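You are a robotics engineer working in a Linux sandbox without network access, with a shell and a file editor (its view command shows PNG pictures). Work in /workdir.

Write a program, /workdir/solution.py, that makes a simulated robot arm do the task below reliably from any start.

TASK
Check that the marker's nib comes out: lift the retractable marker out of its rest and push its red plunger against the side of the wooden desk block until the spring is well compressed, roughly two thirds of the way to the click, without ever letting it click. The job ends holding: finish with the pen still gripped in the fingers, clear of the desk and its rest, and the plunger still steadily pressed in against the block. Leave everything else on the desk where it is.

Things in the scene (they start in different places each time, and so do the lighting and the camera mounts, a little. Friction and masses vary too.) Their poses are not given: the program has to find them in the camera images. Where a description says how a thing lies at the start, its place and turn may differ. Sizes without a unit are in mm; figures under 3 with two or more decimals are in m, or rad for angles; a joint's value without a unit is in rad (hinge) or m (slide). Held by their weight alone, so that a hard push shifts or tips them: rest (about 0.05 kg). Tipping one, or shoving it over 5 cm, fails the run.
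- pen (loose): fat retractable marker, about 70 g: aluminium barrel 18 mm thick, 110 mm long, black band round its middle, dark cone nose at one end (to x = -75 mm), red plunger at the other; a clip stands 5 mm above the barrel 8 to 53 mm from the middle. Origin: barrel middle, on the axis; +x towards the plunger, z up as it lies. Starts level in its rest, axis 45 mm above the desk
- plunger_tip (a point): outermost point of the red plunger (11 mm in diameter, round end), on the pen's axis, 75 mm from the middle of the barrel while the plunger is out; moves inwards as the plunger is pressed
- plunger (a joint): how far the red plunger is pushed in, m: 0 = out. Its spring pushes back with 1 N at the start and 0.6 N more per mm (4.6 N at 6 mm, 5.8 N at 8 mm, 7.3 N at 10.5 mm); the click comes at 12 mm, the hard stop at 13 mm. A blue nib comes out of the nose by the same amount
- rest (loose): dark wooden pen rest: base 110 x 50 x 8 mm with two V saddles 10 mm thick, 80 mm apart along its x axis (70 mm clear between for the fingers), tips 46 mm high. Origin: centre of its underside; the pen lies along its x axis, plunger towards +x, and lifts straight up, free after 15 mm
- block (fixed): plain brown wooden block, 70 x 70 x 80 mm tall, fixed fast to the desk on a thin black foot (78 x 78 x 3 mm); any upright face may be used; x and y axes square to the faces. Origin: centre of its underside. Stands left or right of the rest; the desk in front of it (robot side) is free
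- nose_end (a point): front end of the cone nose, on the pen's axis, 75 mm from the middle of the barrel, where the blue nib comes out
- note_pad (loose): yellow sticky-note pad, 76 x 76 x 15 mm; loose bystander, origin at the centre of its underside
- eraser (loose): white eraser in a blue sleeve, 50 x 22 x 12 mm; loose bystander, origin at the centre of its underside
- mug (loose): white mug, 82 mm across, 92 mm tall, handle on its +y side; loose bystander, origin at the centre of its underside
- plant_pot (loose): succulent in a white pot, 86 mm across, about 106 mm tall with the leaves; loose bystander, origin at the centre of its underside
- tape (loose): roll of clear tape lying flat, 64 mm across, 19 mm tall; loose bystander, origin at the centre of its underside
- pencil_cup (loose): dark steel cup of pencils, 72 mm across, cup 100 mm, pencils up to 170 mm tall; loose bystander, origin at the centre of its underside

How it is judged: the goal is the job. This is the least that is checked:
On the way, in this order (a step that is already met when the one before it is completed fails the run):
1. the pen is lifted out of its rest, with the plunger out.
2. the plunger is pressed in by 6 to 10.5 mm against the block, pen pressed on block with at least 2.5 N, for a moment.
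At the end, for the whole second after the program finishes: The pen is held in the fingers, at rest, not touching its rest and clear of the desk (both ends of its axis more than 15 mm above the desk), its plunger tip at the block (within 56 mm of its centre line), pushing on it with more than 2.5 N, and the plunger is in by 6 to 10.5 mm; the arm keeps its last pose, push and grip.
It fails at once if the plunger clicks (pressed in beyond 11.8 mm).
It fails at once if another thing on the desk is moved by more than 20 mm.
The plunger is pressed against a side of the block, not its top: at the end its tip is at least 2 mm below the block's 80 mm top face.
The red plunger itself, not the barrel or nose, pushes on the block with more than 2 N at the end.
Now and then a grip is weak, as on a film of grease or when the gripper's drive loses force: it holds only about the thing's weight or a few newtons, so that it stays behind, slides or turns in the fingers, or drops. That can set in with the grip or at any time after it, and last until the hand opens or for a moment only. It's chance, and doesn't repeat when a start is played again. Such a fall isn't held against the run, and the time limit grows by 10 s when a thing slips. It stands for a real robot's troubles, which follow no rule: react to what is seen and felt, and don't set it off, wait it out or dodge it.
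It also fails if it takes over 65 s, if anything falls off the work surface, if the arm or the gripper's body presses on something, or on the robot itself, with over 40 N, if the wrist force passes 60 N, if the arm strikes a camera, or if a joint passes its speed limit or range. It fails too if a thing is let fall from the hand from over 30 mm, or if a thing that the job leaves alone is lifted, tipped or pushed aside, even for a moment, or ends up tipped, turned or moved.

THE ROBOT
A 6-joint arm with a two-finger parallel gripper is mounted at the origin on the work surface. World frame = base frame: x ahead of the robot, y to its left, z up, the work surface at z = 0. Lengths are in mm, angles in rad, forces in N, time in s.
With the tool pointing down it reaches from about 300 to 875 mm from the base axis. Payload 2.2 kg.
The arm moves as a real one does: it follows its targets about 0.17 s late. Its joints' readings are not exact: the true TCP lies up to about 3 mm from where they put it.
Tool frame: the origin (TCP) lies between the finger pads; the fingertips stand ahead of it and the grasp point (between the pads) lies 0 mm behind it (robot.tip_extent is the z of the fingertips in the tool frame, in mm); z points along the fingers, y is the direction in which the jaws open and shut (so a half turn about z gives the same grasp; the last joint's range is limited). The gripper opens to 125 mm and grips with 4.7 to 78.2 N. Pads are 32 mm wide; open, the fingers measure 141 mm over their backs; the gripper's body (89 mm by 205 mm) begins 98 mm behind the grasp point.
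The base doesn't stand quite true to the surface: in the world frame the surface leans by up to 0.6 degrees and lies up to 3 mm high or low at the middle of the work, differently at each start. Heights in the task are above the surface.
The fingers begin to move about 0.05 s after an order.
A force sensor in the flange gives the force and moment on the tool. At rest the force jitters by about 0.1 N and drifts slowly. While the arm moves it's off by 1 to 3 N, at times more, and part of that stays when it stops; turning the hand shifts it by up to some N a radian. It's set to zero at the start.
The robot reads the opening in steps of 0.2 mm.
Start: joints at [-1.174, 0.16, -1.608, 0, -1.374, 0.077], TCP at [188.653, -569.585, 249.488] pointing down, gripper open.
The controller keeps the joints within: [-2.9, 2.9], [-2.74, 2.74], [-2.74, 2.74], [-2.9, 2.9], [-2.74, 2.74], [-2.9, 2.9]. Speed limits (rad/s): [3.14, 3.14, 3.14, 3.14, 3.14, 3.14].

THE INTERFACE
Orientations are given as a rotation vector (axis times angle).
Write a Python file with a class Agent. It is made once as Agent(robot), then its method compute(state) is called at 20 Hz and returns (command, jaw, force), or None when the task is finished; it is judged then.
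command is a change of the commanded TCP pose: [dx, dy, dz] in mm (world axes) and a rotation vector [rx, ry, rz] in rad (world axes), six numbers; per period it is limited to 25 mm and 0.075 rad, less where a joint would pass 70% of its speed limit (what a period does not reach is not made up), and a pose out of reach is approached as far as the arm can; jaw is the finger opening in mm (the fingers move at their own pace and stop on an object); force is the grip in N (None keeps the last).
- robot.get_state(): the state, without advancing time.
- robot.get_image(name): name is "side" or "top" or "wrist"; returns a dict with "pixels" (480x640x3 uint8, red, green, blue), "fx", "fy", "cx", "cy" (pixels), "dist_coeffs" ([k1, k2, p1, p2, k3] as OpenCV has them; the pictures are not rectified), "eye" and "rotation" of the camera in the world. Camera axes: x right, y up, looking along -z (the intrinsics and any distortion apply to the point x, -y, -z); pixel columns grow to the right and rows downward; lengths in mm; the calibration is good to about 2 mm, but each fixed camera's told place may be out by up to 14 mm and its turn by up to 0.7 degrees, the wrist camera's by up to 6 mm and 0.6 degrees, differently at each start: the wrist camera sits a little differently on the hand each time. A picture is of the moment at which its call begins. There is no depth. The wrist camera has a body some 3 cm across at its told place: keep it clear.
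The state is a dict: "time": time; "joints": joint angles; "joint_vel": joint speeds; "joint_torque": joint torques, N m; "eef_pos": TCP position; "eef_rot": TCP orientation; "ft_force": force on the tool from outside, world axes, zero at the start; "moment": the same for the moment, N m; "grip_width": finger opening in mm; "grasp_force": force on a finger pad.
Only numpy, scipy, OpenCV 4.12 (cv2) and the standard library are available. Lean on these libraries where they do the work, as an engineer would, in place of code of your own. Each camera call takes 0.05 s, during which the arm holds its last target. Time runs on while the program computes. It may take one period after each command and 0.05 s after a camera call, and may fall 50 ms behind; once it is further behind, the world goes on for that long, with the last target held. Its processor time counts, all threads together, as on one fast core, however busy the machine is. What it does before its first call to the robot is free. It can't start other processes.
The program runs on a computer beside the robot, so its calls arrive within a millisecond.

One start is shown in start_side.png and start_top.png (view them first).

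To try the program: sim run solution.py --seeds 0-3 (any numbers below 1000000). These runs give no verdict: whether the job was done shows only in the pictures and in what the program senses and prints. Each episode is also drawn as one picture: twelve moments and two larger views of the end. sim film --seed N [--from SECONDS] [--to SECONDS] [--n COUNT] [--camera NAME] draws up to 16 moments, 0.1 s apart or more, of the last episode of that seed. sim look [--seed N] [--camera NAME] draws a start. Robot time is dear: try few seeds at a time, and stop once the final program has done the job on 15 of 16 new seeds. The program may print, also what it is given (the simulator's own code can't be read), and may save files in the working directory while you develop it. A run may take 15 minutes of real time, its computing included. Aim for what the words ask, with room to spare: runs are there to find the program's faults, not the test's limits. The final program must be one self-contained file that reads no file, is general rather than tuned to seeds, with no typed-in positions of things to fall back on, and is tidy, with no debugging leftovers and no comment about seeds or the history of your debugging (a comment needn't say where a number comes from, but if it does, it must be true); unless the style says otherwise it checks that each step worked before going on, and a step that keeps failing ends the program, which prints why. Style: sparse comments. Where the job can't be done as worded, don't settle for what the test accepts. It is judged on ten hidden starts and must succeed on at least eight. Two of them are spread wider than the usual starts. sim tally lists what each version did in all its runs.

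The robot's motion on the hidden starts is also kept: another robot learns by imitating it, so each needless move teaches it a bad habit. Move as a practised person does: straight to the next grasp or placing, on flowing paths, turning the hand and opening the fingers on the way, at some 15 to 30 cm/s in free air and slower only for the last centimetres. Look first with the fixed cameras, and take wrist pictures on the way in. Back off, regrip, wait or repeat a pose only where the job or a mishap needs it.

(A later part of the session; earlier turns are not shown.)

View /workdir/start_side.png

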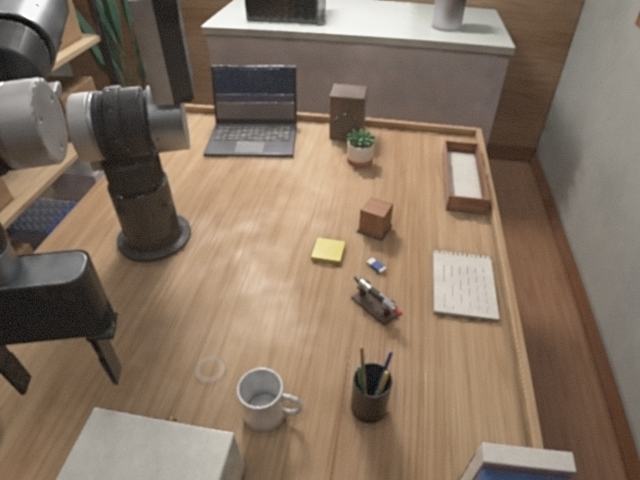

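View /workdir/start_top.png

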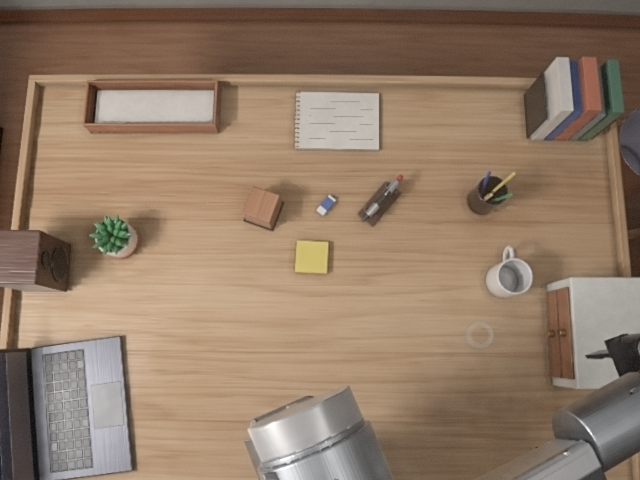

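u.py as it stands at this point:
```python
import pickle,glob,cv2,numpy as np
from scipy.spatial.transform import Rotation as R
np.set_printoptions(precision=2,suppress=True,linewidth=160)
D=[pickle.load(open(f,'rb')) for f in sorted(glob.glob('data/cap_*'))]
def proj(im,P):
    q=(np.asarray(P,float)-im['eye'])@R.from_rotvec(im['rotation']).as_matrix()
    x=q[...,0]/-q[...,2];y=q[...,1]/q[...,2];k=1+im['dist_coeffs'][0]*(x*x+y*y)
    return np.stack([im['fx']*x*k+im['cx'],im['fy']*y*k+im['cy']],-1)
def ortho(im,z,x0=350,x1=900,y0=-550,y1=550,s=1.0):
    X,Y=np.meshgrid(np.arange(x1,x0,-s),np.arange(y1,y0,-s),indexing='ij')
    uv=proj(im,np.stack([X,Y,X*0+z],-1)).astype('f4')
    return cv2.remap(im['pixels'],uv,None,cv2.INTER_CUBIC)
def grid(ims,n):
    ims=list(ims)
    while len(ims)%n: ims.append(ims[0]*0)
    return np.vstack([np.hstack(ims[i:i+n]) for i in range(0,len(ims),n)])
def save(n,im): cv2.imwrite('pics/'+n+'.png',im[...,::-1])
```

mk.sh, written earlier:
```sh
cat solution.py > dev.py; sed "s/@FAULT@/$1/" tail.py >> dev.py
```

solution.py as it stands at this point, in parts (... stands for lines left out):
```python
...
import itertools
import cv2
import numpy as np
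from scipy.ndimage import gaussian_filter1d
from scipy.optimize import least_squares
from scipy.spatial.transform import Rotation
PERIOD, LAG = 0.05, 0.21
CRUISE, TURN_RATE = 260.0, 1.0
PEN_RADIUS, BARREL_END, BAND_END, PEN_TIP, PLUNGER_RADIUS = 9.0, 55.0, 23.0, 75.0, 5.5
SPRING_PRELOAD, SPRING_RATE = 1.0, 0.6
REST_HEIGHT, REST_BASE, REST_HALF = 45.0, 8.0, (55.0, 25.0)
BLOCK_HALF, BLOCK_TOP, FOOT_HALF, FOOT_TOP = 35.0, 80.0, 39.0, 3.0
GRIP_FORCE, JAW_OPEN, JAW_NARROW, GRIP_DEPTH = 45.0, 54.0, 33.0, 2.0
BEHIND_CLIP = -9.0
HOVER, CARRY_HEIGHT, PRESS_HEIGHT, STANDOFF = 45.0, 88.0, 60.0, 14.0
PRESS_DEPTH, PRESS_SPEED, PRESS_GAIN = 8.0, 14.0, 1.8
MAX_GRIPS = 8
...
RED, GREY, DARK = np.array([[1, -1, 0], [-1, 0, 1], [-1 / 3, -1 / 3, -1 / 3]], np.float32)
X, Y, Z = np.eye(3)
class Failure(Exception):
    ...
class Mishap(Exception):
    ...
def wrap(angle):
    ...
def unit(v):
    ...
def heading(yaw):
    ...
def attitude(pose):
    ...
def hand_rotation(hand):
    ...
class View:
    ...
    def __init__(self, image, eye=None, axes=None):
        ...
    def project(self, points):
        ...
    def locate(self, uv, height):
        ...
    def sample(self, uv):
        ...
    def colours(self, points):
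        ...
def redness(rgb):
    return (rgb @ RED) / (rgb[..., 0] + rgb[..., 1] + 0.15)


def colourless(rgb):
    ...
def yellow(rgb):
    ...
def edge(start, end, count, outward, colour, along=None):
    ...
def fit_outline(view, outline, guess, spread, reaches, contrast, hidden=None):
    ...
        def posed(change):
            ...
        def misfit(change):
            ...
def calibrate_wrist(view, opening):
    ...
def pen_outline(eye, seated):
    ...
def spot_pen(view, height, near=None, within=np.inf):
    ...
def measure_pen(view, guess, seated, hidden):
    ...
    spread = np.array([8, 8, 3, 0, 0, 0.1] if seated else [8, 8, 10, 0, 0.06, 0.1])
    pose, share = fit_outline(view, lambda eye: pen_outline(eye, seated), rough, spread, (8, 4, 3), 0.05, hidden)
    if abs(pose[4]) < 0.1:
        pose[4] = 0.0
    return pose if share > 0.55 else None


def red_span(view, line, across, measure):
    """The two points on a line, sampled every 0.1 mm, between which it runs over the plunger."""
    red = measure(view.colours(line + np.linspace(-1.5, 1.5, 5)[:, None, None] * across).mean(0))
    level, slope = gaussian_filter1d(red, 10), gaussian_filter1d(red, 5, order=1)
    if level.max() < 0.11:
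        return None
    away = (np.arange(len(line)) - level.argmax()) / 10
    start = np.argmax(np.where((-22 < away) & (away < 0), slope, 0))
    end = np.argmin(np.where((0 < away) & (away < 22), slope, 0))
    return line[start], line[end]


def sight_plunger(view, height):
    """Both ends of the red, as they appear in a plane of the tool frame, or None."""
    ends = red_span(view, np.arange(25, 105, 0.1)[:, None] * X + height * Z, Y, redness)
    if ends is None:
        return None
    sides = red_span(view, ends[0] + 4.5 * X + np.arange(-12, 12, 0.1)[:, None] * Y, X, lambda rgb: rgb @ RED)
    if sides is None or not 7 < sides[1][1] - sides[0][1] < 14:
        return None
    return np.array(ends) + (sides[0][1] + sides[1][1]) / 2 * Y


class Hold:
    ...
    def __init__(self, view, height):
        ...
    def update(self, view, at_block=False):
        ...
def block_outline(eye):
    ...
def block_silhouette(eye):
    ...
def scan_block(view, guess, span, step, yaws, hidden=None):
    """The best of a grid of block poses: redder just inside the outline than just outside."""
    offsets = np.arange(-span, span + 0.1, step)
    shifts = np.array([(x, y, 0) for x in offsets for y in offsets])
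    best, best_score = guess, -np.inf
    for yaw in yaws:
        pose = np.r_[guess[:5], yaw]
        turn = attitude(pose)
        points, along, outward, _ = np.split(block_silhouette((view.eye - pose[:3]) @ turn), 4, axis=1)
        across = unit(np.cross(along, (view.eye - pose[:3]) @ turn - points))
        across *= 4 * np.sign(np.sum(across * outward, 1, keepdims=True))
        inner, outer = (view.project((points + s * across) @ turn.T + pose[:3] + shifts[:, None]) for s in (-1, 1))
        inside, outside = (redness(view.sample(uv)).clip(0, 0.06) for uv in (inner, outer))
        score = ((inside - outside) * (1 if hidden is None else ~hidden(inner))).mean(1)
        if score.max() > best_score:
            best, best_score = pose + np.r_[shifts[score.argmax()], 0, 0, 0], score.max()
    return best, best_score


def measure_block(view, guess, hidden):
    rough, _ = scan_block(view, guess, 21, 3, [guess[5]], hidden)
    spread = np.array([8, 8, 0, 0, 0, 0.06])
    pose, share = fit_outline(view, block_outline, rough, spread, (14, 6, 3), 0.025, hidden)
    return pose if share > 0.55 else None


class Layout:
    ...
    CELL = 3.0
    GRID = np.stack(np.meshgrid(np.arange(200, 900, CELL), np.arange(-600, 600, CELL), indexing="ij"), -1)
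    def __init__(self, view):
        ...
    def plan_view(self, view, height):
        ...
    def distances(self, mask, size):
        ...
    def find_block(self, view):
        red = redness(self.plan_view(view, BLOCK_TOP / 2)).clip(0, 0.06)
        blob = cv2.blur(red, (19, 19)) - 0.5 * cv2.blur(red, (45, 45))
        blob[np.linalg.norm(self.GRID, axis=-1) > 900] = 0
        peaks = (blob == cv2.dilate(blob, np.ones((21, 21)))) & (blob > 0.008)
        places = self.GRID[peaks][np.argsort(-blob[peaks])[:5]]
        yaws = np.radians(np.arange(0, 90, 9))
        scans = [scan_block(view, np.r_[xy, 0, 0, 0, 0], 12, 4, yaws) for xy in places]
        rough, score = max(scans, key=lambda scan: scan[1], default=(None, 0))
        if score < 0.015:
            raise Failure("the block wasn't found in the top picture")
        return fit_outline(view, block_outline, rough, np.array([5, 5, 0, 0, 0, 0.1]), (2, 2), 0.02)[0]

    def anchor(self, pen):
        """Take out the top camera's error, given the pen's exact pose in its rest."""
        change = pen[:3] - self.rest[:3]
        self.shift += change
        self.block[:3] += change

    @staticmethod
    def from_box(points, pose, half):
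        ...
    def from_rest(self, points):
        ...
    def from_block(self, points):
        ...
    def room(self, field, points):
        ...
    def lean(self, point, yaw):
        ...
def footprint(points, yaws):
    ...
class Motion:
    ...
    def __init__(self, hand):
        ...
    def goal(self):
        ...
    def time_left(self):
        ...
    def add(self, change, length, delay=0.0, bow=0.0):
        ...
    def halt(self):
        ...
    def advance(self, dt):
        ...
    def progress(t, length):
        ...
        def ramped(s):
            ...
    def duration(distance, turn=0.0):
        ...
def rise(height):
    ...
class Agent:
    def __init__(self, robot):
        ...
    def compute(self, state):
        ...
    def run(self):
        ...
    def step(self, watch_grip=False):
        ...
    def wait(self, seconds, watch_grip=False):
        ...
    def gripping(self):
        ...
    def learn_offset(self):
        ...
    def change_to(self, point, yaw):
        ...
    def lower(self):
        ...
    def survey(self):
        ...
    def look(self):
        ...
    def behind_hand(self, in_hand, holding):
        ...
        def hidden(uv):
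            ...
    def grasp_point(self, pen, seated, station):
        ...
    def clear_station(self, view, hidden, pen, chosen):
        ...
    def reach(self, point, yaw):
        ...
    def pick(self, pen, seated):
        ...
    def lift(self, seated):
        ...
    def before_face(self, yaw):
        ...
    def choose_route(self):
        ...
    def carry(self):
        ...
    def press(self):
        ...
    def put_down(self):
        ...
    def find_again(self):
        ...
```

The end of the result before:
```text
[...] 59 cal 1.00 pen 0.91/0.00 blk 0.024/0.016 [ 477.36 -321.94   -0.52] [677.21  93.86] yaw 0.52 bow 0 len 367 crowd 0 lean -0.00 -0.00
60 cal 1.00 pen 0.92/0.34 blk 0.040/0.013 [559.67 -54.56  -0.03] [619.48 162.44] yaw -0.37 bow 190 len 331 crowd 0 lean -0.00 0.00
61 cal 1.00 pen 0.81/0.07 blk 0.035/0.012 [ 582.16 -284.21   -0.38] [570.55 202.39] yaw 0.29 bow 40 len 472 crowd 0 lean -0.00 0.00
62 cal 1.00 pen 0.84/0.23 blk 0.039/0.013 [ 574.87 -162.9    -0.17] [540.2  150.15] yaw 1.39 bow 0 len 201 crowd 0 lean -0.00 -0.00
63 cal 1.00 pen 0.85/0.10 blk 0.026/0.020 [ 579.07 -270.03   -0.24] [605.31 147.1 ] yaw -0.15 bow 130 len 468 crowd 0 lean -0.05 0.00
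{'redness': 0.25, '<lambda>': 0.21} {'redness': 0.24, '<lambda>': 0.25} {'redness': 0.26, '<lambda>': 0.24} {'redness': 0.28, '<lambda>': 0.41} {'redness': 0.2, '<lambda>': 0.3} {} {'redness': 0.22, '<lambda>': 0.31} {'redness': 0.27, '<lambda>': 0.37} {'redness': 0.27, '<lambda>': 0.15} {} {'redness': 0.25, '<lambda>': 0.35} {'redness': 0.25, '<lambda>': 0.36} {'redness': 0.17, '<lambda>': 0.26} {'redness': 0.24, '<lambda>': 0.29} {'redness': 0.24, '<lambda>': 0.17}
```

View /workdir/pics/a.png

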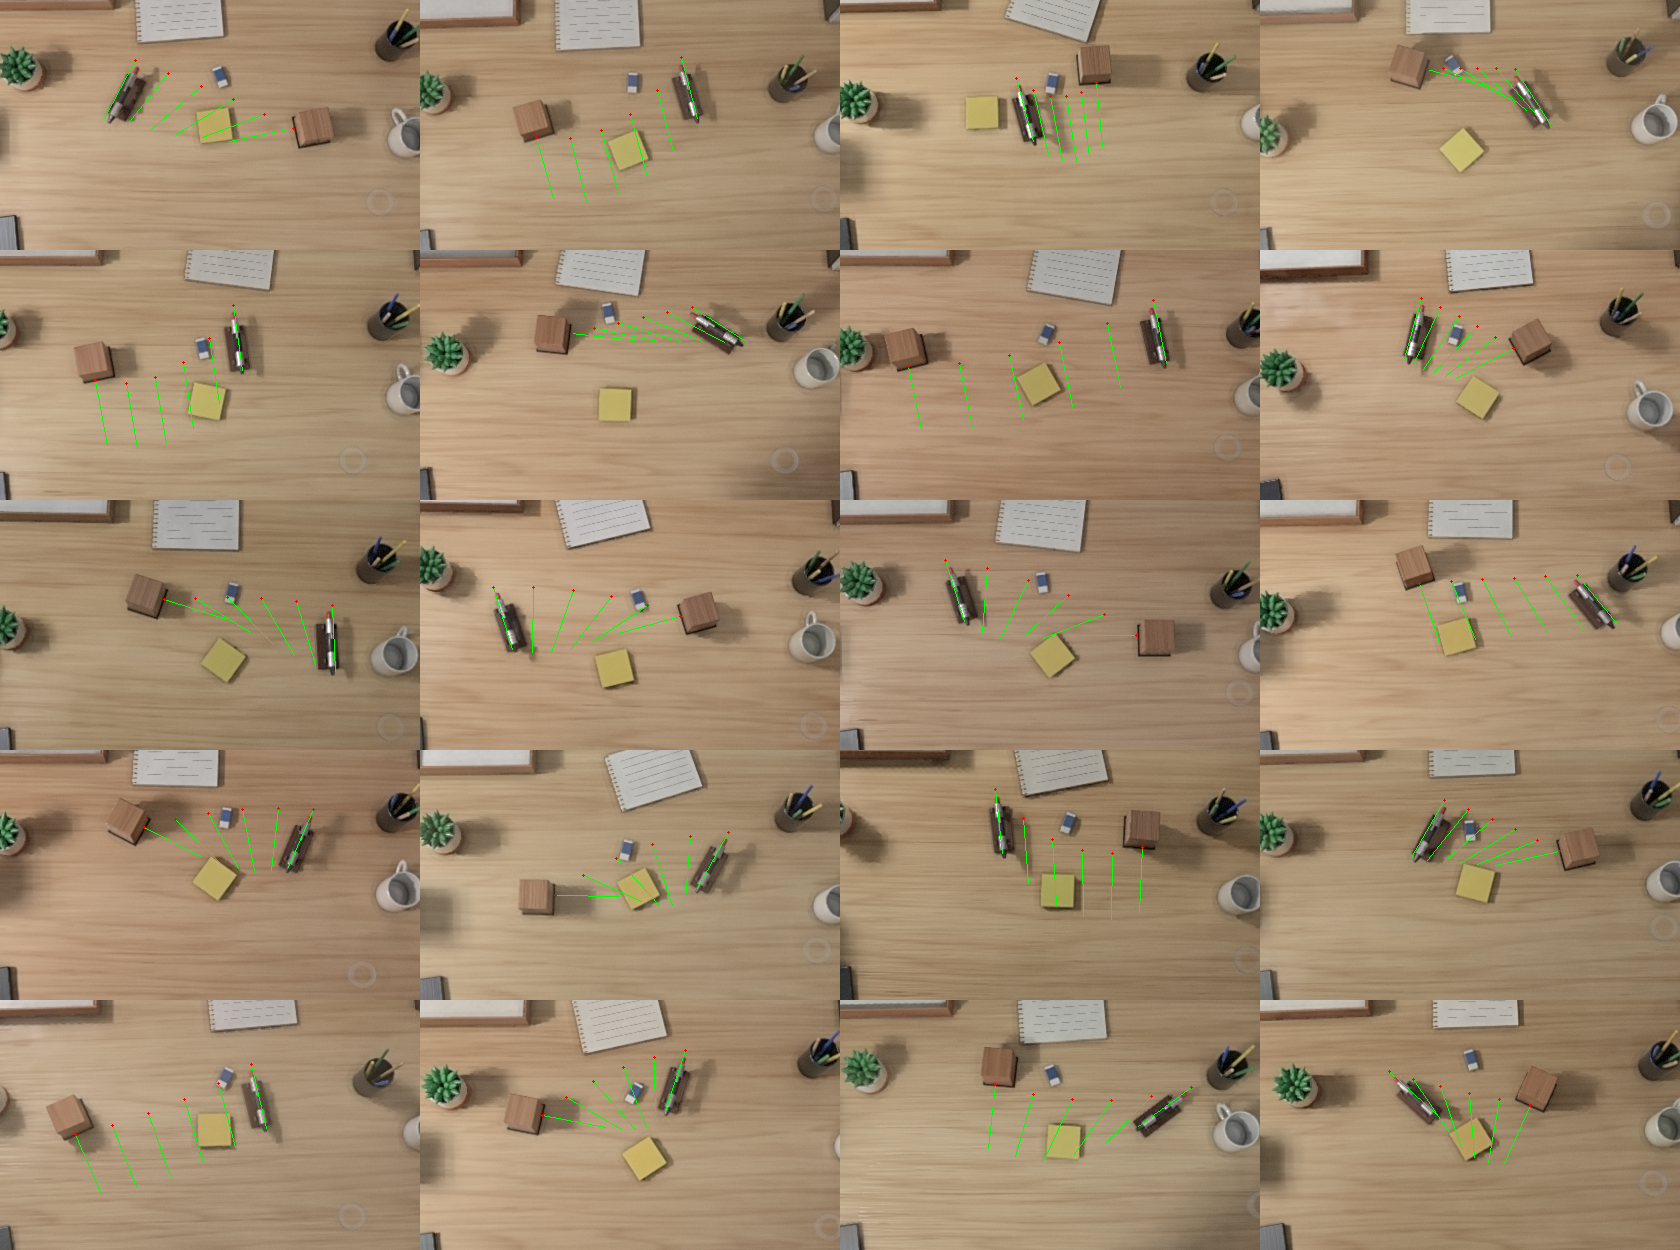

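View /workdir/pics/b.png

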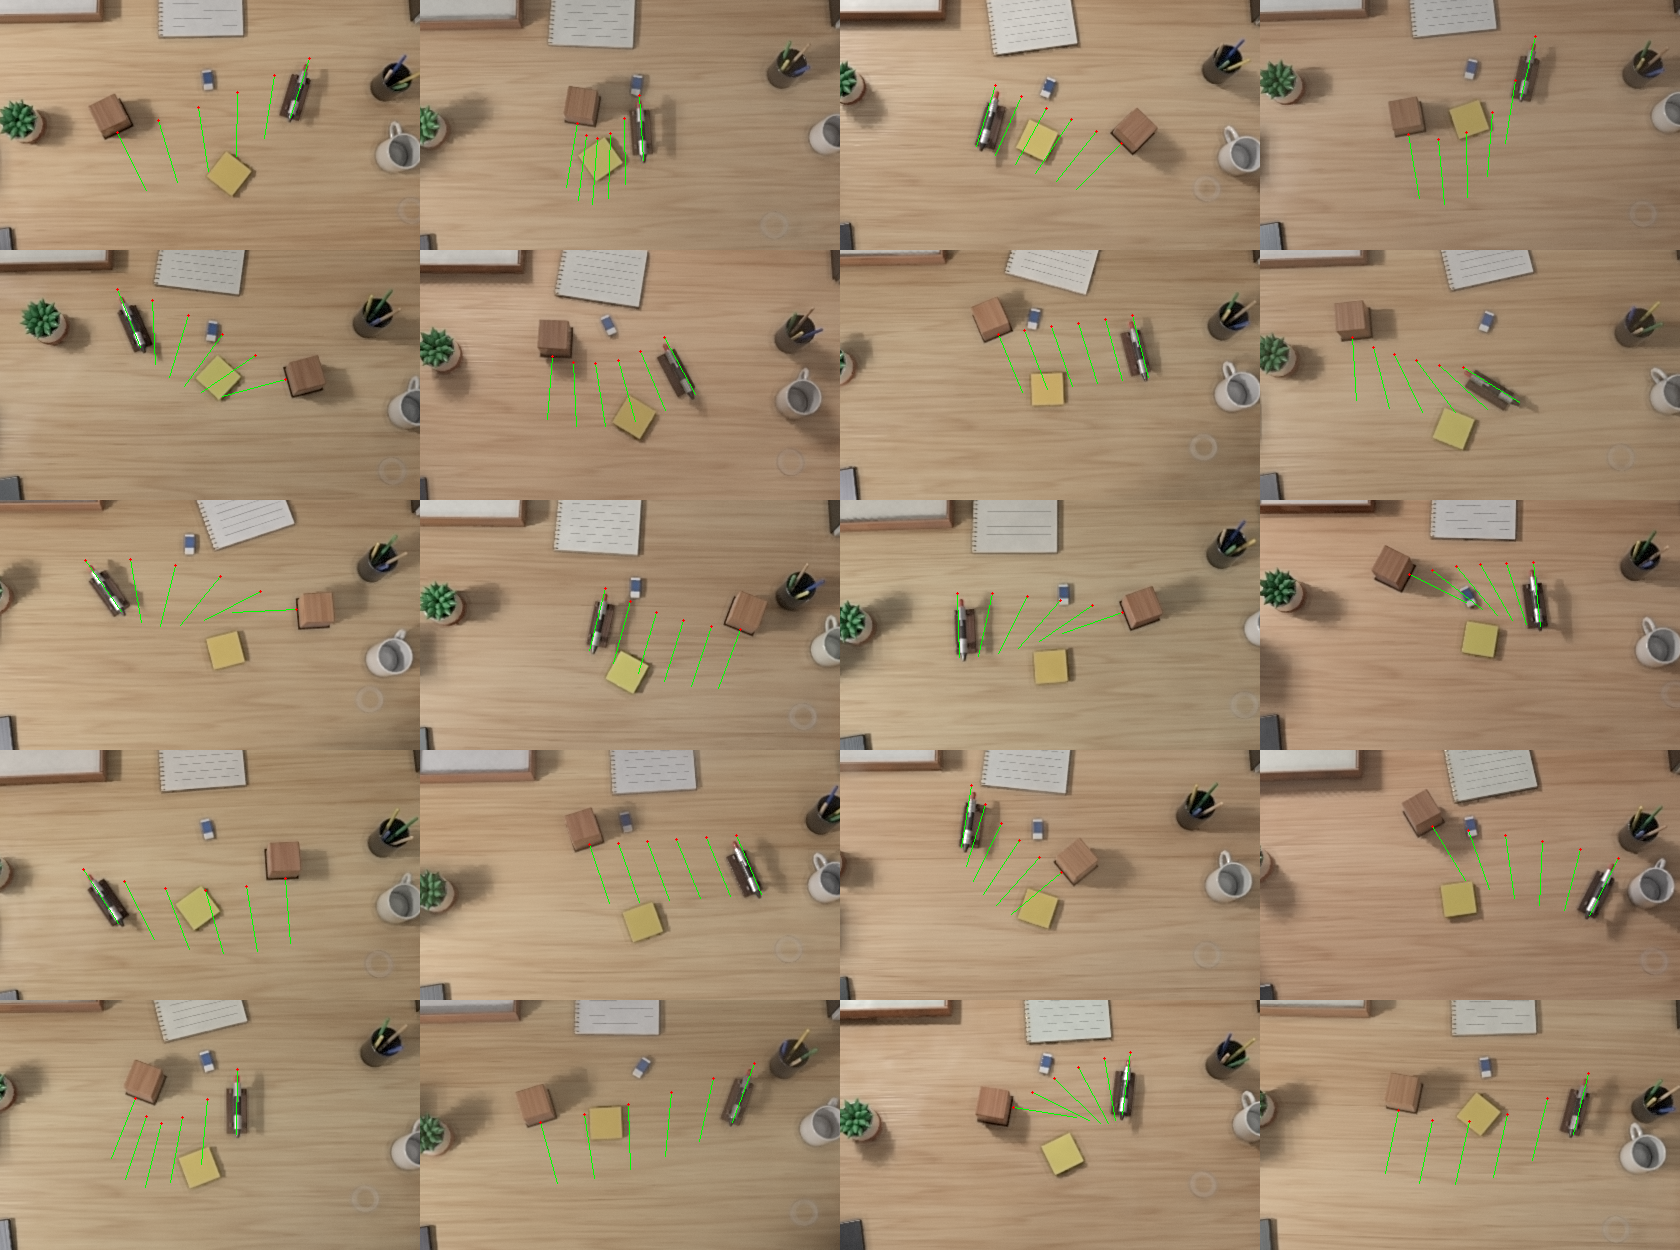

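```bash
cd /workdir; python3 - <<'E'
s=open('solution.py').read()
def rep(a,b):
    global s
    assert s.count(a)==1,a
    s=s.replace(a,b)
def between(a,b,new):
    global s
    i=s.index(a);j=s.index(b,i);s=s[:i]+new+s[j:]
between("        yaws = np.radians(np.arange(0, 90, 9))","    def anchor",'''        yaws = np.radians(np.arange(0, 90, 9))
        top = np.array([[(x, y, BLOCK_TOP) for x in range(-28, 29, 8)] for y in range(-28, 29, 8)])
        best, best_score = None, 0.4
        for xy in places:
            rough = scan_block(view, np.r_[xy, 0, 0, 0, 0], 12, 4, yaws)
            pose, share = fit_outline(view, block_outline, rough, np.array([5, 5, 0, 0, 0, 0.1]), (3, 2), 0.015)
            rgb = view.colours(top @ attitude(pose).T + pose[:3])
            score = share * np.mean((redness(rgb) > 0.012) & ~colourless(rgb))
            if score > best_score:
                best, best_score = pose, score
        if best is None:
            raise Failure("the block wasn't found in the top picture")
        return best

''')
rep("    return best, best_score\n","    return best\n");rep("rough, _ = scan_block","rough = scan_block")
rep("across, measure):","across, measure, least):");rep("level.max() < 0.11","level.max() < least")
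rep("Y, redness)","Y, redness, 0.1)");rep("rgb @ RED)\n    if sides","rgb @ RED, 0.05)\n    if sides")
open('solution.py','w').write(s)
E
cat > t8.py <<'E'
from u import *
import types
src=open('solution.py').read().replace("            if score > best_score:\n                best, best_score = pose, score","            M.append((round(score,2),round(share,2),round(float(np.median(redness(rgb))),3),round(float(np.median(rgb.mean(-1))),2),pose[:2].round().tolist()))\n            if score > best_score:\n                best, best_score = pose, score")
S=types.ModuleType('S');S.M=M=[];exec(src,S.__dict__)
for i,d in enumerate(D):
  M.clear();L=S.Layout(S.View(d['top']));print(i,*[[float(x) for x in m[:4]]+m[4] for m in sorted(M)[::-1][:2]])
E
python3 t8.py
```

```text
0 [0.99, 0.99, 0.055, 0.75, 519.0, -277.0] [0.37, 0.42, 0.074, 0.55, 336.0, -518.0]
1 [0.94, 0.94, 0.057, 0.8, 580.0, 254.0] [0.29, 0.43, 0.06, 0.69, 357.0, -559.0]
2 [0.99, 0.99, 0.041, 0.66, 637.0, -260.0] [0.28, 0.43, 0.047, 0.65, 297.0, -571.0]
3 [1.0, 1.0, 0.049, 0.83, 607.0, 266.0] [0.38, 0.52, 0.022, 0.59, 507.0, 326.0]
4 [1.0, 1.0, 0.04, 0.89, 616.0, 153.0] [0.39, 0.46, 0.038, 0.53, 852.0, 218.0]
5 [0.99, 0.99, 0.057, 0.7, 661.0, -237.0] [0.24, 0.29, 0.068, 0.63, 346.0, -547.0]
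6 [0.99, 0.99, 0.045, 0.69, 564.0, -232.0] [0.4, 0.42, 0.06, 0.63, 258.0, -541.0]
7 [0.98, 0.98, 0.036, 0.88, 501.0, 212.0] [0.31, 0.4, 0.03, 0.8, 770.0, 385.0]
8 [1.0, 1.0, 0.036, 0.82, 548.0, 271.0] [0.35, 0.4, 0.053, 0.68, 358.0, -558.0]
9 [0.98, 0.98, 0.032, 0.77, 532.0, -213.0] [0.45, 0.47, 0.05, 0.71, 373.0, -533.0]
10 [0.98, 0.98, 0.054, 0.73, 594.0, 143.0] [0.34, 0.36, 0.06, 0.65, 347.0, -537.0]
11 [0.99, 0.99, 0.042, 0.86, 667.0, 82.0] [0.3, 0.35, 0.024, 0.59, 827.0, 227.0]
12 [0.99, 0.99, 0.053, 0.79, 595.0, -168.0] [0.18, 0.24, 0.068, 0.65, 307.0, -544.0]
13 [0.96, 0.96, 0.049, 0.74, 638.0, -210.0] [0.24, 0.36, 0.054, 0.68, 260.0, -554.0]
14 [0.98, 0.98, 0.06, 0.84, 579.0, -220.0] [0.45, 0.57, 0.082, 0.63, 353.0, -554.0]
15 [0.99, 0.99, 0.056, 0.73, 588.0, -180.0] [0.16, 0.31, -0.018, 0.69, 235.0, -564.0]
16 [1.0, 1.0, 0.04, 0.92, 562.0, 177.0] [0.24, 0.33, 0.058, 0.67, 283.0, -549.0]
17 [0.98, 0.98, 0.035, 0.83, 630.0, 243.0] [0.33, 0.42, 0.051, 0.52, 214.0, -528.0]
18 [1.0, 1.0, 0.048, 0.79, 571.0, -238.0] [0.21, 0.33, 0.053, 0.73, 270.0, -584.0]
19 [1.0, 1.0, 0.059, 0.82, 622.0, -235.0] [0.34, 0.38, 0.062, 0.77, 256.0, -529.0]
20 [0.84, 0.84, 0.052, 0.83, 530.0, -96.0] [0.28, 0.3, 0.024, 0.63, 815.0, 240.0]
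21 [1.0, 1.0, 0.038, 0.94, 622.0, 309.0] [0.44, 0.44, 0.064, 0.73, 375.0, -531.0]
22 [0.99, 0.99, 0.045, 0.89, 593.0, 263.0] [0.25, 0.44, 0.015, 0.91, 765.0, 434.0]
23 [1.0, 1.0, 0.068, 0.72, 662.0, -29.0] [0.24, 0.36, 0.079, 0.65, 262.0, -566.0]
24 [0.99, 0.99, 0.054, 0.75, 500.0, -230.0] [0.46, 0.46, 0.067, 0.68, 241.0, -540.0]
25 [0.89, 0.89, 0.046, 0.89, 555.0, 224.0] [0.31, 0.46, 0.059, 0.7, 263.0, -551.0]
26 [1.0, 1.0, 0.06, 0.68, 641.0, -95.0] [0.26, 0.32, 0.066, 0.69, 354.0, -523.0]
27 [0.99, 0.99, 0.042, 0.81, 660.0, 104.0] [0.12, 0.49, -0.058, 0.96, 227.0, -607.0]
28 [1.0, 1.0, 0.061, 0.88, 529.0, 264.0] [0.26, 0.38, 0.075, 0.7, 237.0, -552.0]
29 [0.98, 0.98, 0.061, 0.76, 607.0, 152.0] [0.14, 0.29, 0.058, 0.58, 272.0, -578.0]
30 [0.87, 0.87, 0.043, 0.82, 593.0, 367.0] [0.28, 0.37, 0.062, 0.62, 259.0, -536.0]
31 [0.93, 0.93, 0.036, 0.75, 597.0, -154.0] [0.35, 0.37, 0.061, 0.54, 343.0, -545.0]
32 [1.0, 1.0, 0.034, 0.79, 603.0, 150.0] [0.26, 0.39, 0.049, 0.62, 247.0, -570.0]
33 [1.0, 1.0, 0.053, 0.7, 541.0, -200.0] [0.37, 0.45, 0.031, 0.58, 819.0, 201.0]
34 [1.0, 1.0, 0.047, 0.71, 471.0, -236.0] [0.35, 0.37, 0.057, 0.66, 337.0, -538.0]
35 [0.86, 0.86, 0.048, 0.83, 675.0, 103.0] [0.15, 0.43, -0.068, 1.01, 363.0, -598.0]
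36 [0.93, 0.93, 0.038, 0.87, 640.0, 210.0] [0.36, 0.42, 0.028, 0.59, 608.0, 416.0]
37 [1.0, 1.0, 0.046, 0.91, 489.0, 244.0] [0.27, 0.4, 0.056, 0.79, 366.0, -553.0]
38 [0.96, 0.96, 0.049, 0.69, 605.0, -227.0] [0.13, 0.39, -0.067, 1.0, 221.0, -600.0]
39 [0.98, 0.98, 0.062, 0.76, 552.0, -257.0] [0.31, 0.37, 0.068, 0.72, 253.0, -551.0]
40 [1.0, 1.0, 0.048, 0.92, 529.0, 333.0] [0.17, 0.37, 0.011, 0.67, 762.0, 355.0]
41 [1.0, 1.0, 0.04, 0.91, 560.0, 266.0] [0.29, 0.39, 0.053, 0.75, 340.0, -541.0]
42 [0.96, 0.96, 0.081, 0.7, 654.0, 149.0] [0.25, 0.27, 0.028, 0.79, 765.0, 389.0]
43 [0.87, 0.87, 0.066, 0.82, 583.0, -146.0] [0.27, 0.36, 0.072, 0.73, 272.0, -556.0]
44 [1.0, 1.0, 0.053, 0.76, 547.0, 210.0] [0.12, 0.39, -0.063, 1.03, 238.0, -600.0]
45 [0.86, 0.86, 0.053, 0.8, 573.0, 89.0] [0.35, 0.37, 0.027, 0.88, 748.0, 256.0]
46 [1.0, 1.0, 0.053, 0.76, 514.0, -199.0] [0.34, 0.44, 0.075, 0.59, 376.0, -527.0]
47 [0.99, 0.99, 0.036, 0.82, 515.0, 149.0] [0.44, 0.48, 0.057, 0.63, 215.0, -548.0]
48 [0.99, 0.99, 0.06, 0.68, 541.0, -214.0] [0.39, 0.4, 0.071, 0.61, 260.0, -538.0]
49 [0.99, 0.99, 0.037, 0.76, 628.0, 176.0] [0.23, 0.44, 0.021, 0.54, 779.0, 441.0]
50 [0.86, 0.86, 0.062, 0.87, 640.0, 133.0] [0.29, 0.43, 0.077, 0.57, 248.0, -567.0]
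51 [1.0, 1.0, 0.037, 0.89, 634.0, 282.0] [0.24, 0.38, 0.052, 0.69, 345.0, -569.0]
52 [1.0, 1.0, 0.057, 0.82, 538.0, -260.0] [0.36, 0.39, 0.03, 0.81, 768.0, 276.0]
53 [1.0, 1.0, 0.058, 0.78, 571.0, -287.0] [0.28, 0.38, 0.058, 0.79, 252.0, -549.0]
54 [0.98, 0.98, 0.075, 0.75, 564.0, -200.0] [0.37, 0.39, 0.08, 0.74, 350.0, -545.0]
55 [1.0, 1.0, 0.049, 0.81, 631.0, 194.0] [0.49, 0.54, 0.067, 0.65, 357.0, -536.0]
56 [1.0, 1.0, 0.065, 0.77, 578.0, -176.0] [0.3, 0.39, 0.073, 0.68, 372.0, -564.0]
57 [0.97, 0.97, 0.064, 0.78, 669.0, 129.0] [0.35, 0.45, 0.019, 0.93, 777.0, 438.0]
58 [0.96, 0.96, 0.046, 0.83, 548.0, -93.0] [0.23, 0.35, 0.066, 0.73, 240.0, -576.0]
59 [0.93, 0.93, 0.033, 0.81, 677.0, 94.0] [0.49, 0.52, 0.058, 0.62, 357.0, -550.0]
60 [0.99, 0.99, 0.067, 0.83, 619.0, 162.0] [0.36, 0.41, 0.04, 0.79, 784.0, 281.0]
61 [0.94, 0.94, 0.053, 0.88, 571.0, 202.0] [0.24, 0.33, 0.022, 0.89, 775.0, 439.0]
62 [0.99, 0.99, 0.06, 0.85, 540.0, 150.0] [0.24, 0.31, 0.069, 0.65, 211.0, -535.0]
63 [0.99, 0.99, 0.045, 0.84, 605.0, 147.0] [0.23, 0.33, 0.052, 0.78, 366.0, -570.0]
```

```bash
cd /workdir; sed -i 's/best, best_score = None, 0.4$/best, best_score = None, 0.55/' solution.py; sed -n '/^class Agent/,$p' solution.py; awk 'length>120' solution.py; sh mk.sh none; sim run dev.py --seeds 23,111,121,135 | tee out.txt
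```

```text
class Agent:
    def __init__(self, robot):
        self.robot = robot
        self.job = self.run()

    def compute(self, state):
        self.state = state
        try:
            return next(self.job, None)
        except Failure as reason:
            print(f"Stopped: {reason}.")
            return None

    def run(self):
        self.survey()
        pen, seated = self.layout.rest, True
        for _ in range(MAX_GRIPS):
            try:
                yield from self.pick(pen, seated)
                yield from self.lift(seated)
                yield from self.carry()
                yield from self.press()
                return
            except Mishap as mishap:
                print(f"{self.state['time']:.1f} s: {mishap}; gripping again.")
            pen, seated = yield from self.find_again()
        raise Failure(f"no sound grip on the pen in {MAX_GRIPS} tries")

    # Moving

    def step(self, watch_grip=False):
        """Send one period's command."""
        time = self.robot.get_state()["time"]
        self.motion.advance(np.clip(time - self.trail[-1][0], PERIOD, 2 * PERIOD))
        change = self.motion.now - self.sent
        change /= max(1, np.linalg.norm(change[:3]) / 24, np.linalg.norm(change[3:]) / 0.07)
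        turn = hand_rotation(self.sent + change) * hand_rotation(self.sent).inv()
        self.sent = self.sent + change
        self.trail.append(np.r_[time, self.sent[:3]])
        yield np.r_[change[:3], turn.as_rotvec()], self.jaw, self.force
        if watch_grip and self.state["grip_width"] < 1.6 * PEN_RADIUS:
            raise Mishap("the pen left the fingers")

    def wait(self, seconds, watch_grip=False):
        until = self.motion.clock + seconds
        while self.motion.clock < until - 1e-6:
            yield from self.step(watch_grip)

    def gripping(self):
        return self.state["grasp_force"] > GRIP_FORCE / 2

    def learn_offset(self):
        """The arm's first target isn't quite its first reading; the difference shows as it moves freely."""
        trail = np.array(self.trail[-10:])
        late, later = (np.array([np.interp(self.state["time"] - lag, trail[:, 0], c) for c in trail.T[1:]])
                       for lag in (LAG, LAG + PERIOD))
        weight = 1 / (1 + np.sum((late - later) ** 2) / 50)
        self.offset_weight = 0.97 * self.offset_weight + weight
        self.offset += (self.state["eef_pos"] - late - self.offset) * weight / self.offset_weight

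    def change_to(self, point, yaw):
        """The stroke that takes the hand from its present goal to a pose."""
        bearing = np.arctan2(point[1], point[0])
        hand = np.r_[point - self.offset, bearing + wrap(yaw - bearing), self.layout.lean(point, yaw)]
        if abs(hand[3] - bearing) > 2.7:
            raise Failure("the pen lies at a turn that the wrist can't reach")
        return hand - self.motion.goal

    def lower(self):
        """Let the planned strokes run out; if the hand meets something, ease off and give False."""
        free = self.state["ft_force"][2]
        while self.motion.time_left > -0.1:
            yield from self.step()
            if self.state["ft_force"][2] - free > 6:
                self.motion.halt()
                self.motion.add(rise(self.state["eef_pos"][2] - self.offset[2] + 1.5 - self.motion.now[2]), PERIOD)
                yield from self.wait(0.3)
                return False
        return True

    # Seeing

    def survey(self):
        top, wrist = self.robot.get_image("top"), View(self.robot.get_image("wrist"))
        state = self.robot.get_state()
        tool = Rotation.from_rotvec(state["eef_rot"]).as_matrix()
        self.told_mount = (wrist.eye - state["eef_pos"]) @ tool, tool.T @ wrist.axes
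        self.mount = calibrate_wrist(View(wrist.image, *self.told_mount), state["grip_width"])
        self.layout = Layout(View(top))

        self.sent = np.r_[state["eef_pos"], np.arctan2(tool[1, 0], tool[0, 0]), 0]
        self.motion = Motion(self.sent)
        self.trail = [np.r_[self.robot.get_state()["time"], self.sent[:3]]]
        self.offset, self.offset_weight = np.zeros(3), 0.0
        self.jaw, self.force = JAW_OPEN, GRIP_FORCE
        self.grasp, self.blocked = None, []

    def look(self):
        """A wrist picture, as a view in the world and as a view in the tool frame."""
        told = View(self.robot.get_image("wrist"))
        tool = told.axes @ self.told_mount[1].T
        eye, axes = self.mount
        world = View(told.image, told.eye + tool @ (eye - self.told_mount[0]), tool @ axes)
        return world, View(told.image, eye, axes)

    def behind_hand(self, in_hand, holding):
        """A test for the pixels that the gripper, or the pen in it, may cover."""
        half = self.state["grip_width"] / 2
        left, right, body, tip = in_hand.project(np.array(
            [(16, -half, 11), (16, half, 11), (45, 0, -146), (PEN_TIP + 16, 0, 0)]))

        def hidden(uv):
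            u, v = uv[..., 0], uv[..., 1]
            if holding:
                return (v > left[1] - 5) | ((v > tip[1]) & (np.abs(u - tip[0]) < 26))
            return (v > body[1] - 8) | ((v > left[1] - 5) & ((u < left[0] + 4) | (u > right[0] - 4)))

        return hidden

    # The steps of the job

    def grasp_point(self, pen, seated, station):
        if seated:
            return pen[:3] - GRIP_DEPTH * Z
        point = pen[:3] + station * attitude(pen)[:, 0]
        clearance = 2.5 + JAW_NARROW / 2 * abs(self.layout.lean(point, pen[5]))
        return point + (self.robot.tip_extent - PEN_RADIUS + clearance) * Z

    def clear_station(self, view, hidden, pen, chosen):
        """How far from its middle to grip a pen on the desk, so that the fingers come down on nothing else."""
        stations = np.r_[BEHIND_CLIP, np.arange(-60, 61, 6)]
        patch = np.array([(x, s * y, 0) for x in range(-20, 21, 4) for y in (17, 21, 25, 28) for s in (-1, 1)])
        points = (stations[:, None, None] * X + patch) @ attitude(pen).T + pen[:3]
        uv = view.project(points)
        rgb = view.sample(uv)
        taken = np.where(hidden(uv), self.layout.room(self.layout.clutter, points) == 0,
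                         colourless(rgb) | yellow(rgb) | (redness(rgb) > 0.06))
        cost = np.maximum(taken.mean(1) - 0.01, 0) + 0.0004 * np.abs(stations - BEHIND_CLIP)
        cost += 0.015 * (stations != chosen)
        for point in self.blocked:
            cost += np.linalg.norm((points.mean(1) - point)[:, :2], axis=1) < 10
        return stations[cost.argmin()]

    def reach(self, point, yaw):
        motion = self.motion
        change = self.change_to(point, yaw)
        distance = np.linalg.norm(change[:2])
        if distance > 90 or (distance > 25 and self.layout.from_block(point - change[:3] / 2) < 60):
            # Stay above everything until nearly there, then curve down.
            travel = motion.duration(distance, change[3])
            swoop = max(min(-change[2], 105), 140 - point[2])
            climb = max(change[2] + swoop, 0)
            delay = 0.3 if climb else 0.0
            motion.add(rise(climb), motion.duration(climb))
            motion.add(change + rise(swoop - climb), travel, delay)
            motion.add(rise(-swoop), 1.3, delay + travel - 0.8)
        else:
            motion.add(change, motion.duration(np.linalg.norm(change[:3]), change[3]))
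        while motion.time_left > 0.65:
            yield from self.step()
            self.learn_offset()

    def pick(self, pen, seated):
        motion, layout = self.motion, self.layout
        self.jaw, self.force = JAW_OPEN, GRIP_FORCE
        station, descending = BEHIND_CLIP, False
        point = self.grasp_point(pen, seated, station)
        hover = np.clip(motion.goal[2] + self.offset[2] - point[2], 30, HOVER) if seated else HOVER + 8
        yield from self.reach(point + hover * Z, pen[5])

        for _ in range(14):
            world, in_hand = self.look()
            hidden = self.behind_hand(in_hand, False)
            seen = measure_pen(world, pen, seated, hidden)
            if seen is not None:
                pen = seen
                if seated:
                    if self.grasp is None:
                        layout.anchor(pen)
                    layout.rest = pen
                elif pen[2] < layout.shift[2] + 2 * PEN_RADIUS:
                    station = self.clear_station(world, hidden, pen, station)
                point = self.grasp_point(pen, seated, station)
                change = self.change_to(point + (0 if descending else hover) * Z, pen[5])
                away = np.linalg.norm((point - self.state["eef_pos"])[:2])
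                steady = np.linalg.norm(change[:2]) < 5 and motion.time_left < 0.5 and (seated or away < 5)
                motion.add(change, motion.duration(np.linalg.norm(change[:3]), change[3]))
                if descending:
                    break
                if steady:
                    descending = True
                    gentle, seconds = (6, 0.4) if seated else (20, 1.3)
                    motion.add(rise(gentle - hover), 0.7)
                    motion.add(rise(-gentle), seconds, delay=0.45)
                    if not seated:
                        self.jaw = JAW_NARROW
                        break
            for _ in range(4):
                yield from self.step()
                self.learn_offset()
            if descending and motion.time_left < 0.35:
                break
        if not descending:
            raise Mishap("the pen wasn't where it was expected")

        if not (yield from self.lower()):
            self.blocked.append(point)
            if self.state["eef_pos"][2] > point[2] + 3:
                raise Mishap("a finger came down on something")
        self.grasp = motion.goal
        self.pen_height = self.state["eef_pos"][2] - pen[2]
        self.station = 0.0 if seated else station
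        self.awkward = not seated and (abs(station - BEHIND_CLIP) > 10 or pen[4] != 0)
        self.jaw = 0.0
        for _ in range(16):
            yield from self.step(watch_grip=True)
            if self.gripping() and self.state["grip_width"] < 2 * PEN_RADIUS + 7:
                return
        raise Mishap("the fingers didn't close firmly on the pen")

    def lift(self, seated):
        motion, layout = self.motion, self.layout
        here = self.state["eef_pos"]
        nearly_there = layout.from_block(here) < 180 < 1.5 * layout.from_rest(here)
        top = layout.shift[2] + (PRESS_HEIGHT + 6 if nearly_there else CARRY_HEIGHT)
        motion.add(rise(top - here[2]), motion.duration(top - here[2]))
        yield from self.step(watch_grip=True)
        self.hold = Hold(self.look()[1], self.pen_height)
        while self.state["eef_pos"][2] < top - 28 and motion.time_left > -0.5:
            yield from self.step(watch_grip=True)
        if self.awkward:
            yield from self.put_down()
            raise Mishap("the pen could only be taken askew or by one end")
        if self.hold.update(self.look()[1]) and abs(self.hold.depth) < 3 and self.gripping():
            return
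        if seated or not self.gripping():
            motion.halt()
            motion.add(self.grasp - motion.goal, 1.0)
            yield from self.lower()
        else:
            yield from self.put_down()
        raise Mishap("the pen didn't come up firm and level")

    def before_face(self, yaw):
        """Where the TCP goes for the plunger to stand a little off the middle of a face."""
        block = self.layout.block
        point = block[:3] - (BLOCK_HALF + STANDOFF + self.hold.tip[0]) * heading(yaw)
        return point + (PRESS_HEIGHT + self.hold.tip[2]) * Z

    def choose_route(self):
        """The face to press on, and how far the path to it bows out, for the shortest clear way."""
        layout, start = self.layout, self.motion.goal
        u = np.linspace(0, 1, 21)
        bearing = np.arctan2(layout.block[1], layout.block[0])
        routes = []
        for quarter, bow in itertools.product(range(4), (0, 40, 80, 130, 190, 260)):
            off_line = wrap(layout.block[5] + quarter * np.pi / 2 - bearing)
            if abs(off_line) > 1.9:
                continue
            yaw = bearing + off_line
            bulge = -bow * heading(yaw)
            path = start[:3] + np.outer(u, self.before_face(yaw) - start[:3]) + np.outer(2 * u * (1 - u), bulge)
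            swept = footprint(path, start[3] + u * (yaw - start[3]))
            crowding = (np.maximum(STANDOFF + 28 * np.sin(np.pi * u) - layout.from_block(swept).min(1), 0).max()
                        + np.maximum(40 - layout.room(layout.tall, swept[3:]), 0).max()
                        + np.maximum(20 - layout.from_rest(swept[-3:]), 0).max()
                        + max(330 - np.linalg.norm(path[:, :2], axis=1).min(), 0))
            length = np.linalg.norm(np.diff(path, axis=0), axis=1).sum()
            cost = length + 40 * abs(yaw - start[3]) + 120 * off_line ** 2 + 20 * crowding
            routes.append((cost, yaw, bulge, length))
        return min(routes, key=lambda route: route[0])[1:]

    def carry(self):
        motion, layout = self.motion, self.layout
        yaw, bulge, length = self.choose_route()
        change = self.change_to(self.before_face(yaw), yaw)
        travel = motion.duration(length, change[3])
        motion.add(change - rise(change[2]), travel, bow=np.r_[bulge, 0, 0])
        motion.add(rise(change[2]), 0.8, delay=travel - 0.8)
        while motion.time_left > 0.7:
            yield from self.step(watch_grip=True)

        sightings = 0
        for _ in range(8):
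            world, in_hand = self.look()
            if not self.hold.update(in_hand):
                yield from self.put_down()
                raise Mishap("the pen shifted in the fingers")
            block = measure_block(world, layout.block, self.behind_hand(in_hand, True))
            if block is not None:
                yaw += wrap(block[5] - layout.block[5])
                layout.block, sightings = block, sightings + 1
                change = self.change_to(self.before_face(yaw), yaw)
                motion.add(change, motion.duration(np.linalg.norm(change[:3]), change[3]))
                if sightings >= 2 and np.linalg.norm(change[:3]) < 5:
                    return
            yield from self.wait(0.3, watch_grip=True)
        raise Failure("the block wasn't found in the wrist pictures")

    def press(self):
        motion, block, hold = self.motion, self.layout.block, self.hold
        inward = heading(motion.goal[3])
        motion.add(np.r_[(STANDOFF - 5) * inward, 0, 0], 0.6, delay=max(motion.time_left - 0.3, 0))
        yield from self.wait(motion.time_left - 0.2, watch_grip=True)

        seat, deadline = hold.tip[0], motion.clock + 8
        free_force, steady = [], []
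        while motion.clock < deadline:
            tcp, force = self.state["eef_pos"], -self.state["ft_force"] @ inward
            if not hold.update(self.look()[1], at_block=True) or abs(hold.tip[0] - seat) > 10:
                break
            if abs(hold.tip[0] - seat) > 2:
                deadline = min(deadline, motion.clock + 2.5)
            depth = hold.depth
            reckoned = (tcp - block[:3]) @ inward + hold.tip[0] + BLOCK_HALF
            if reckoned > 2 * PRESS_DEPTH:
                raise Failure("the plunger isn't going in where the block should be")
            if not free_force or max(depth, reckoned) < 0.5:
                free_force.append(force)
            # Against the click: if both force and travel say it's deeper than it looks, believe them.
            felt = (force - np.median(free_force) - SPRING_PRELOAD) / SPRING_RATE
            depth = max(depth, min(felt, reckoned) - 1.5)

            error = PRESS_DEPTH - depth
            steady = steady + [(hold.tip[0], force)] if abs(error) < 0.7 and self.gripping() else []
            if len(steady) >= 4 and np.ptp(steady[-4:], axis=0)[0] < 0.35:
                push = np.mean(steady[-4:], axis=0)[1] - np.median(free_force)
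                if push < 2.5:
                    raise Failure(f"the plunger looks pressed, but the push is only {push:.1f} N")
                print(f"Holding the plunger {depth:.1f} mm in, pushing with about {push:.1f} N.")
                return
            if abs(error) > 0.25:
                speed = np.clip(PRESS_GAIN * error, -PRESS_SPEED, PRESS_SPEED)
                motion.add(np.r_[speed * 2 * PERIOD * inward, 0, 0], 4 * PERIOD)
            yield from self.step(watch_grip=True)
        motion.halt()
        motion.add(np.r_[-25 * inward, 0, 0], 0.5)
        yield from self.put_down()
        raise Mishap("the pen slipped under the push")

    # Recovering

    def put_down(self):
        """Lay the pen on the nearest free piece of desk."""
        motion, layout = self.motion, self.layout
        here, yaw = motion.goal[:3] + self.offset, motion.goal[3]
        shifts = np.array([-back * heading(yaw) + side * heading(yaw + np.pi / 2)
                           for back in range(0, 141, 20) for side in range(-120, 121, 20)])
        middle = here - self.station * heading(yaw)
        swept = footprint(middle + shifts[:, None] * np.linspace(0.2, 1, 5)[:, None], np.array(yaw))
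        crowding = (np.maximum(28 - layout.room(layout.clutter, swept[:, -1]), 0).max(1)
                    + np.maximum(22 - layout.from_block(swept), 0).max((1, 2))
                    + np.maximum(20 - layout.from_rest(swept), 0).max((1, 2))
                    + np.maximum(25 - layout.room(layout.tall, swept), 0).max((1, 2))
                    + np.maximum(110 - layout.room(layout.tall, here + shifts), 0) / 2
                    + np.maximum(330 - np.linalg.norm((here + shifts)[:, :2], axis=1), 0))
        shift = shifts[np.argmin(np.linalg.norm(shifts, axis=1) + 15 * crowding)]
        motion.add(np.r_[shift, 0, -motion.goal[4]], motion.duration(np.linalg.norm(shift)))
        yield from self.wait(motion.time_left - 0.2, watch_grip=True)

        # A light grip lets a tilted pen swing level as it meets the desk.
        self.force = 10.0
        drop = here[2] - layout.block[2] - self.robot.tip_extent - 4
        motion.add(rise(12 - drop), 0.8)
        motion.add(rise(-12), 1.2, delay=0.5)
        yield from self.lower()

    def find_again(self):
        """Open the hand, rise until the pen shows, and give its pose and whether it lies in its rest."""
        motion, layout = self.motion, self.layout
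        desk = layout.shift[2]
        motion.halt()
        self.jaw = JAW_NARROW
        yield from self.wait(0.15)
        for height in (68, 68, 130, 130, 220, 220):
            climb = max(desk + height - self.offset[2] - motion.goal[2], 0)
            motion.add(rise(climb), motion.duration(climb))
            yield from self.wait(max(motion.time_left - 0.2, 0.1))
            self.jaw = JAW_OPEN
            yield from self.wait(0.2)
            world, in_hand = self.look()
            hidden = self.behind_hand(in_hand, False)
            pen = measure_pen(world, layout.rest, True, hidden)
            if pen is not None and np.linalg.norm(pen[:3] - layout.rest[:3]) < 12:
                return pen, True
            rough = spot_pen(world, desk + PEN_RADIUS)
            pen = None if rough is None else measure_pen(world, rough, False, hidden)
            if pen is not None:
                return pen, False
        for camera in ("top", "side"):
            pen = spot_pen(View(self.robot.get_image(camera)), desk + PEN_RADIUS)
            if pen is not None:
                return pen, False
        raise Failure("the pen is nowhere to be seen")
        self.cups = self.GRID[(shade < 0.45) & (shade == cv2.erode(shade, np.ones((31, 31)))) & (redness(broad) > -0.12)]
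seed 23: ran (10.14 s, 0.14 s of it while the program computed)
  peaks (forces smoothed over 0.04 s; joint_speed as a share of its limit): {'wrist_N': 5.82, 'joint_speed': 0.17}
  printed:
    Holding the plunger 8.0 mm in, pushing with about 5.6 N.
    data/run_1799225222419036693.pkl
seed 111: ran (10.24 s, 0.14 s of it while the program computed)
  peaks (forces smoothed over 0.04 s; joint_speed as a share of its limit): {'wrist_N': 6.23, 'joint_speed': 0.19}
  printed:
    Holding the plunger 8.0 mm in, pushing with about 6.5 N.
    data/run_1799225221968128232.pkl
seed 121: ran (9.67 s, 0.12 s of it while the program computed)
  peaks (forces smoothed over 0.04 s; joint_speed as a share of its limit): {'wrist_N': 5.8, 'joint_speed': 0.24}
  printed:
    Holding the plunger 8.0 mm in, pushing with about 5.7 N.
    data/run_1799225224315020269.pkl
seed 135: ran (9.77 s, 0.12 s of it while the program computed)
  peaks (forces smoothed over 0.04 s; joint_speed as a share of its limit): {'wrist_N': 5.66, 'joint_speed': 0.16}
  printed:
    Holding the plunger 8.3 mm in, pushing with about 5.5 N.
    data/run_1799225222415464108.pkl
seed 23 drawn, picture: /workdir/pics/film_86_23.png
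seed 111 drawn, picture: /workdir/pics/film_86_111.png
seed 121 drawn, picture: /workdir/pics/film_86_121.png
seed 135 drawn, picture: /workdir/pics/film_86_135.png
4 run
```

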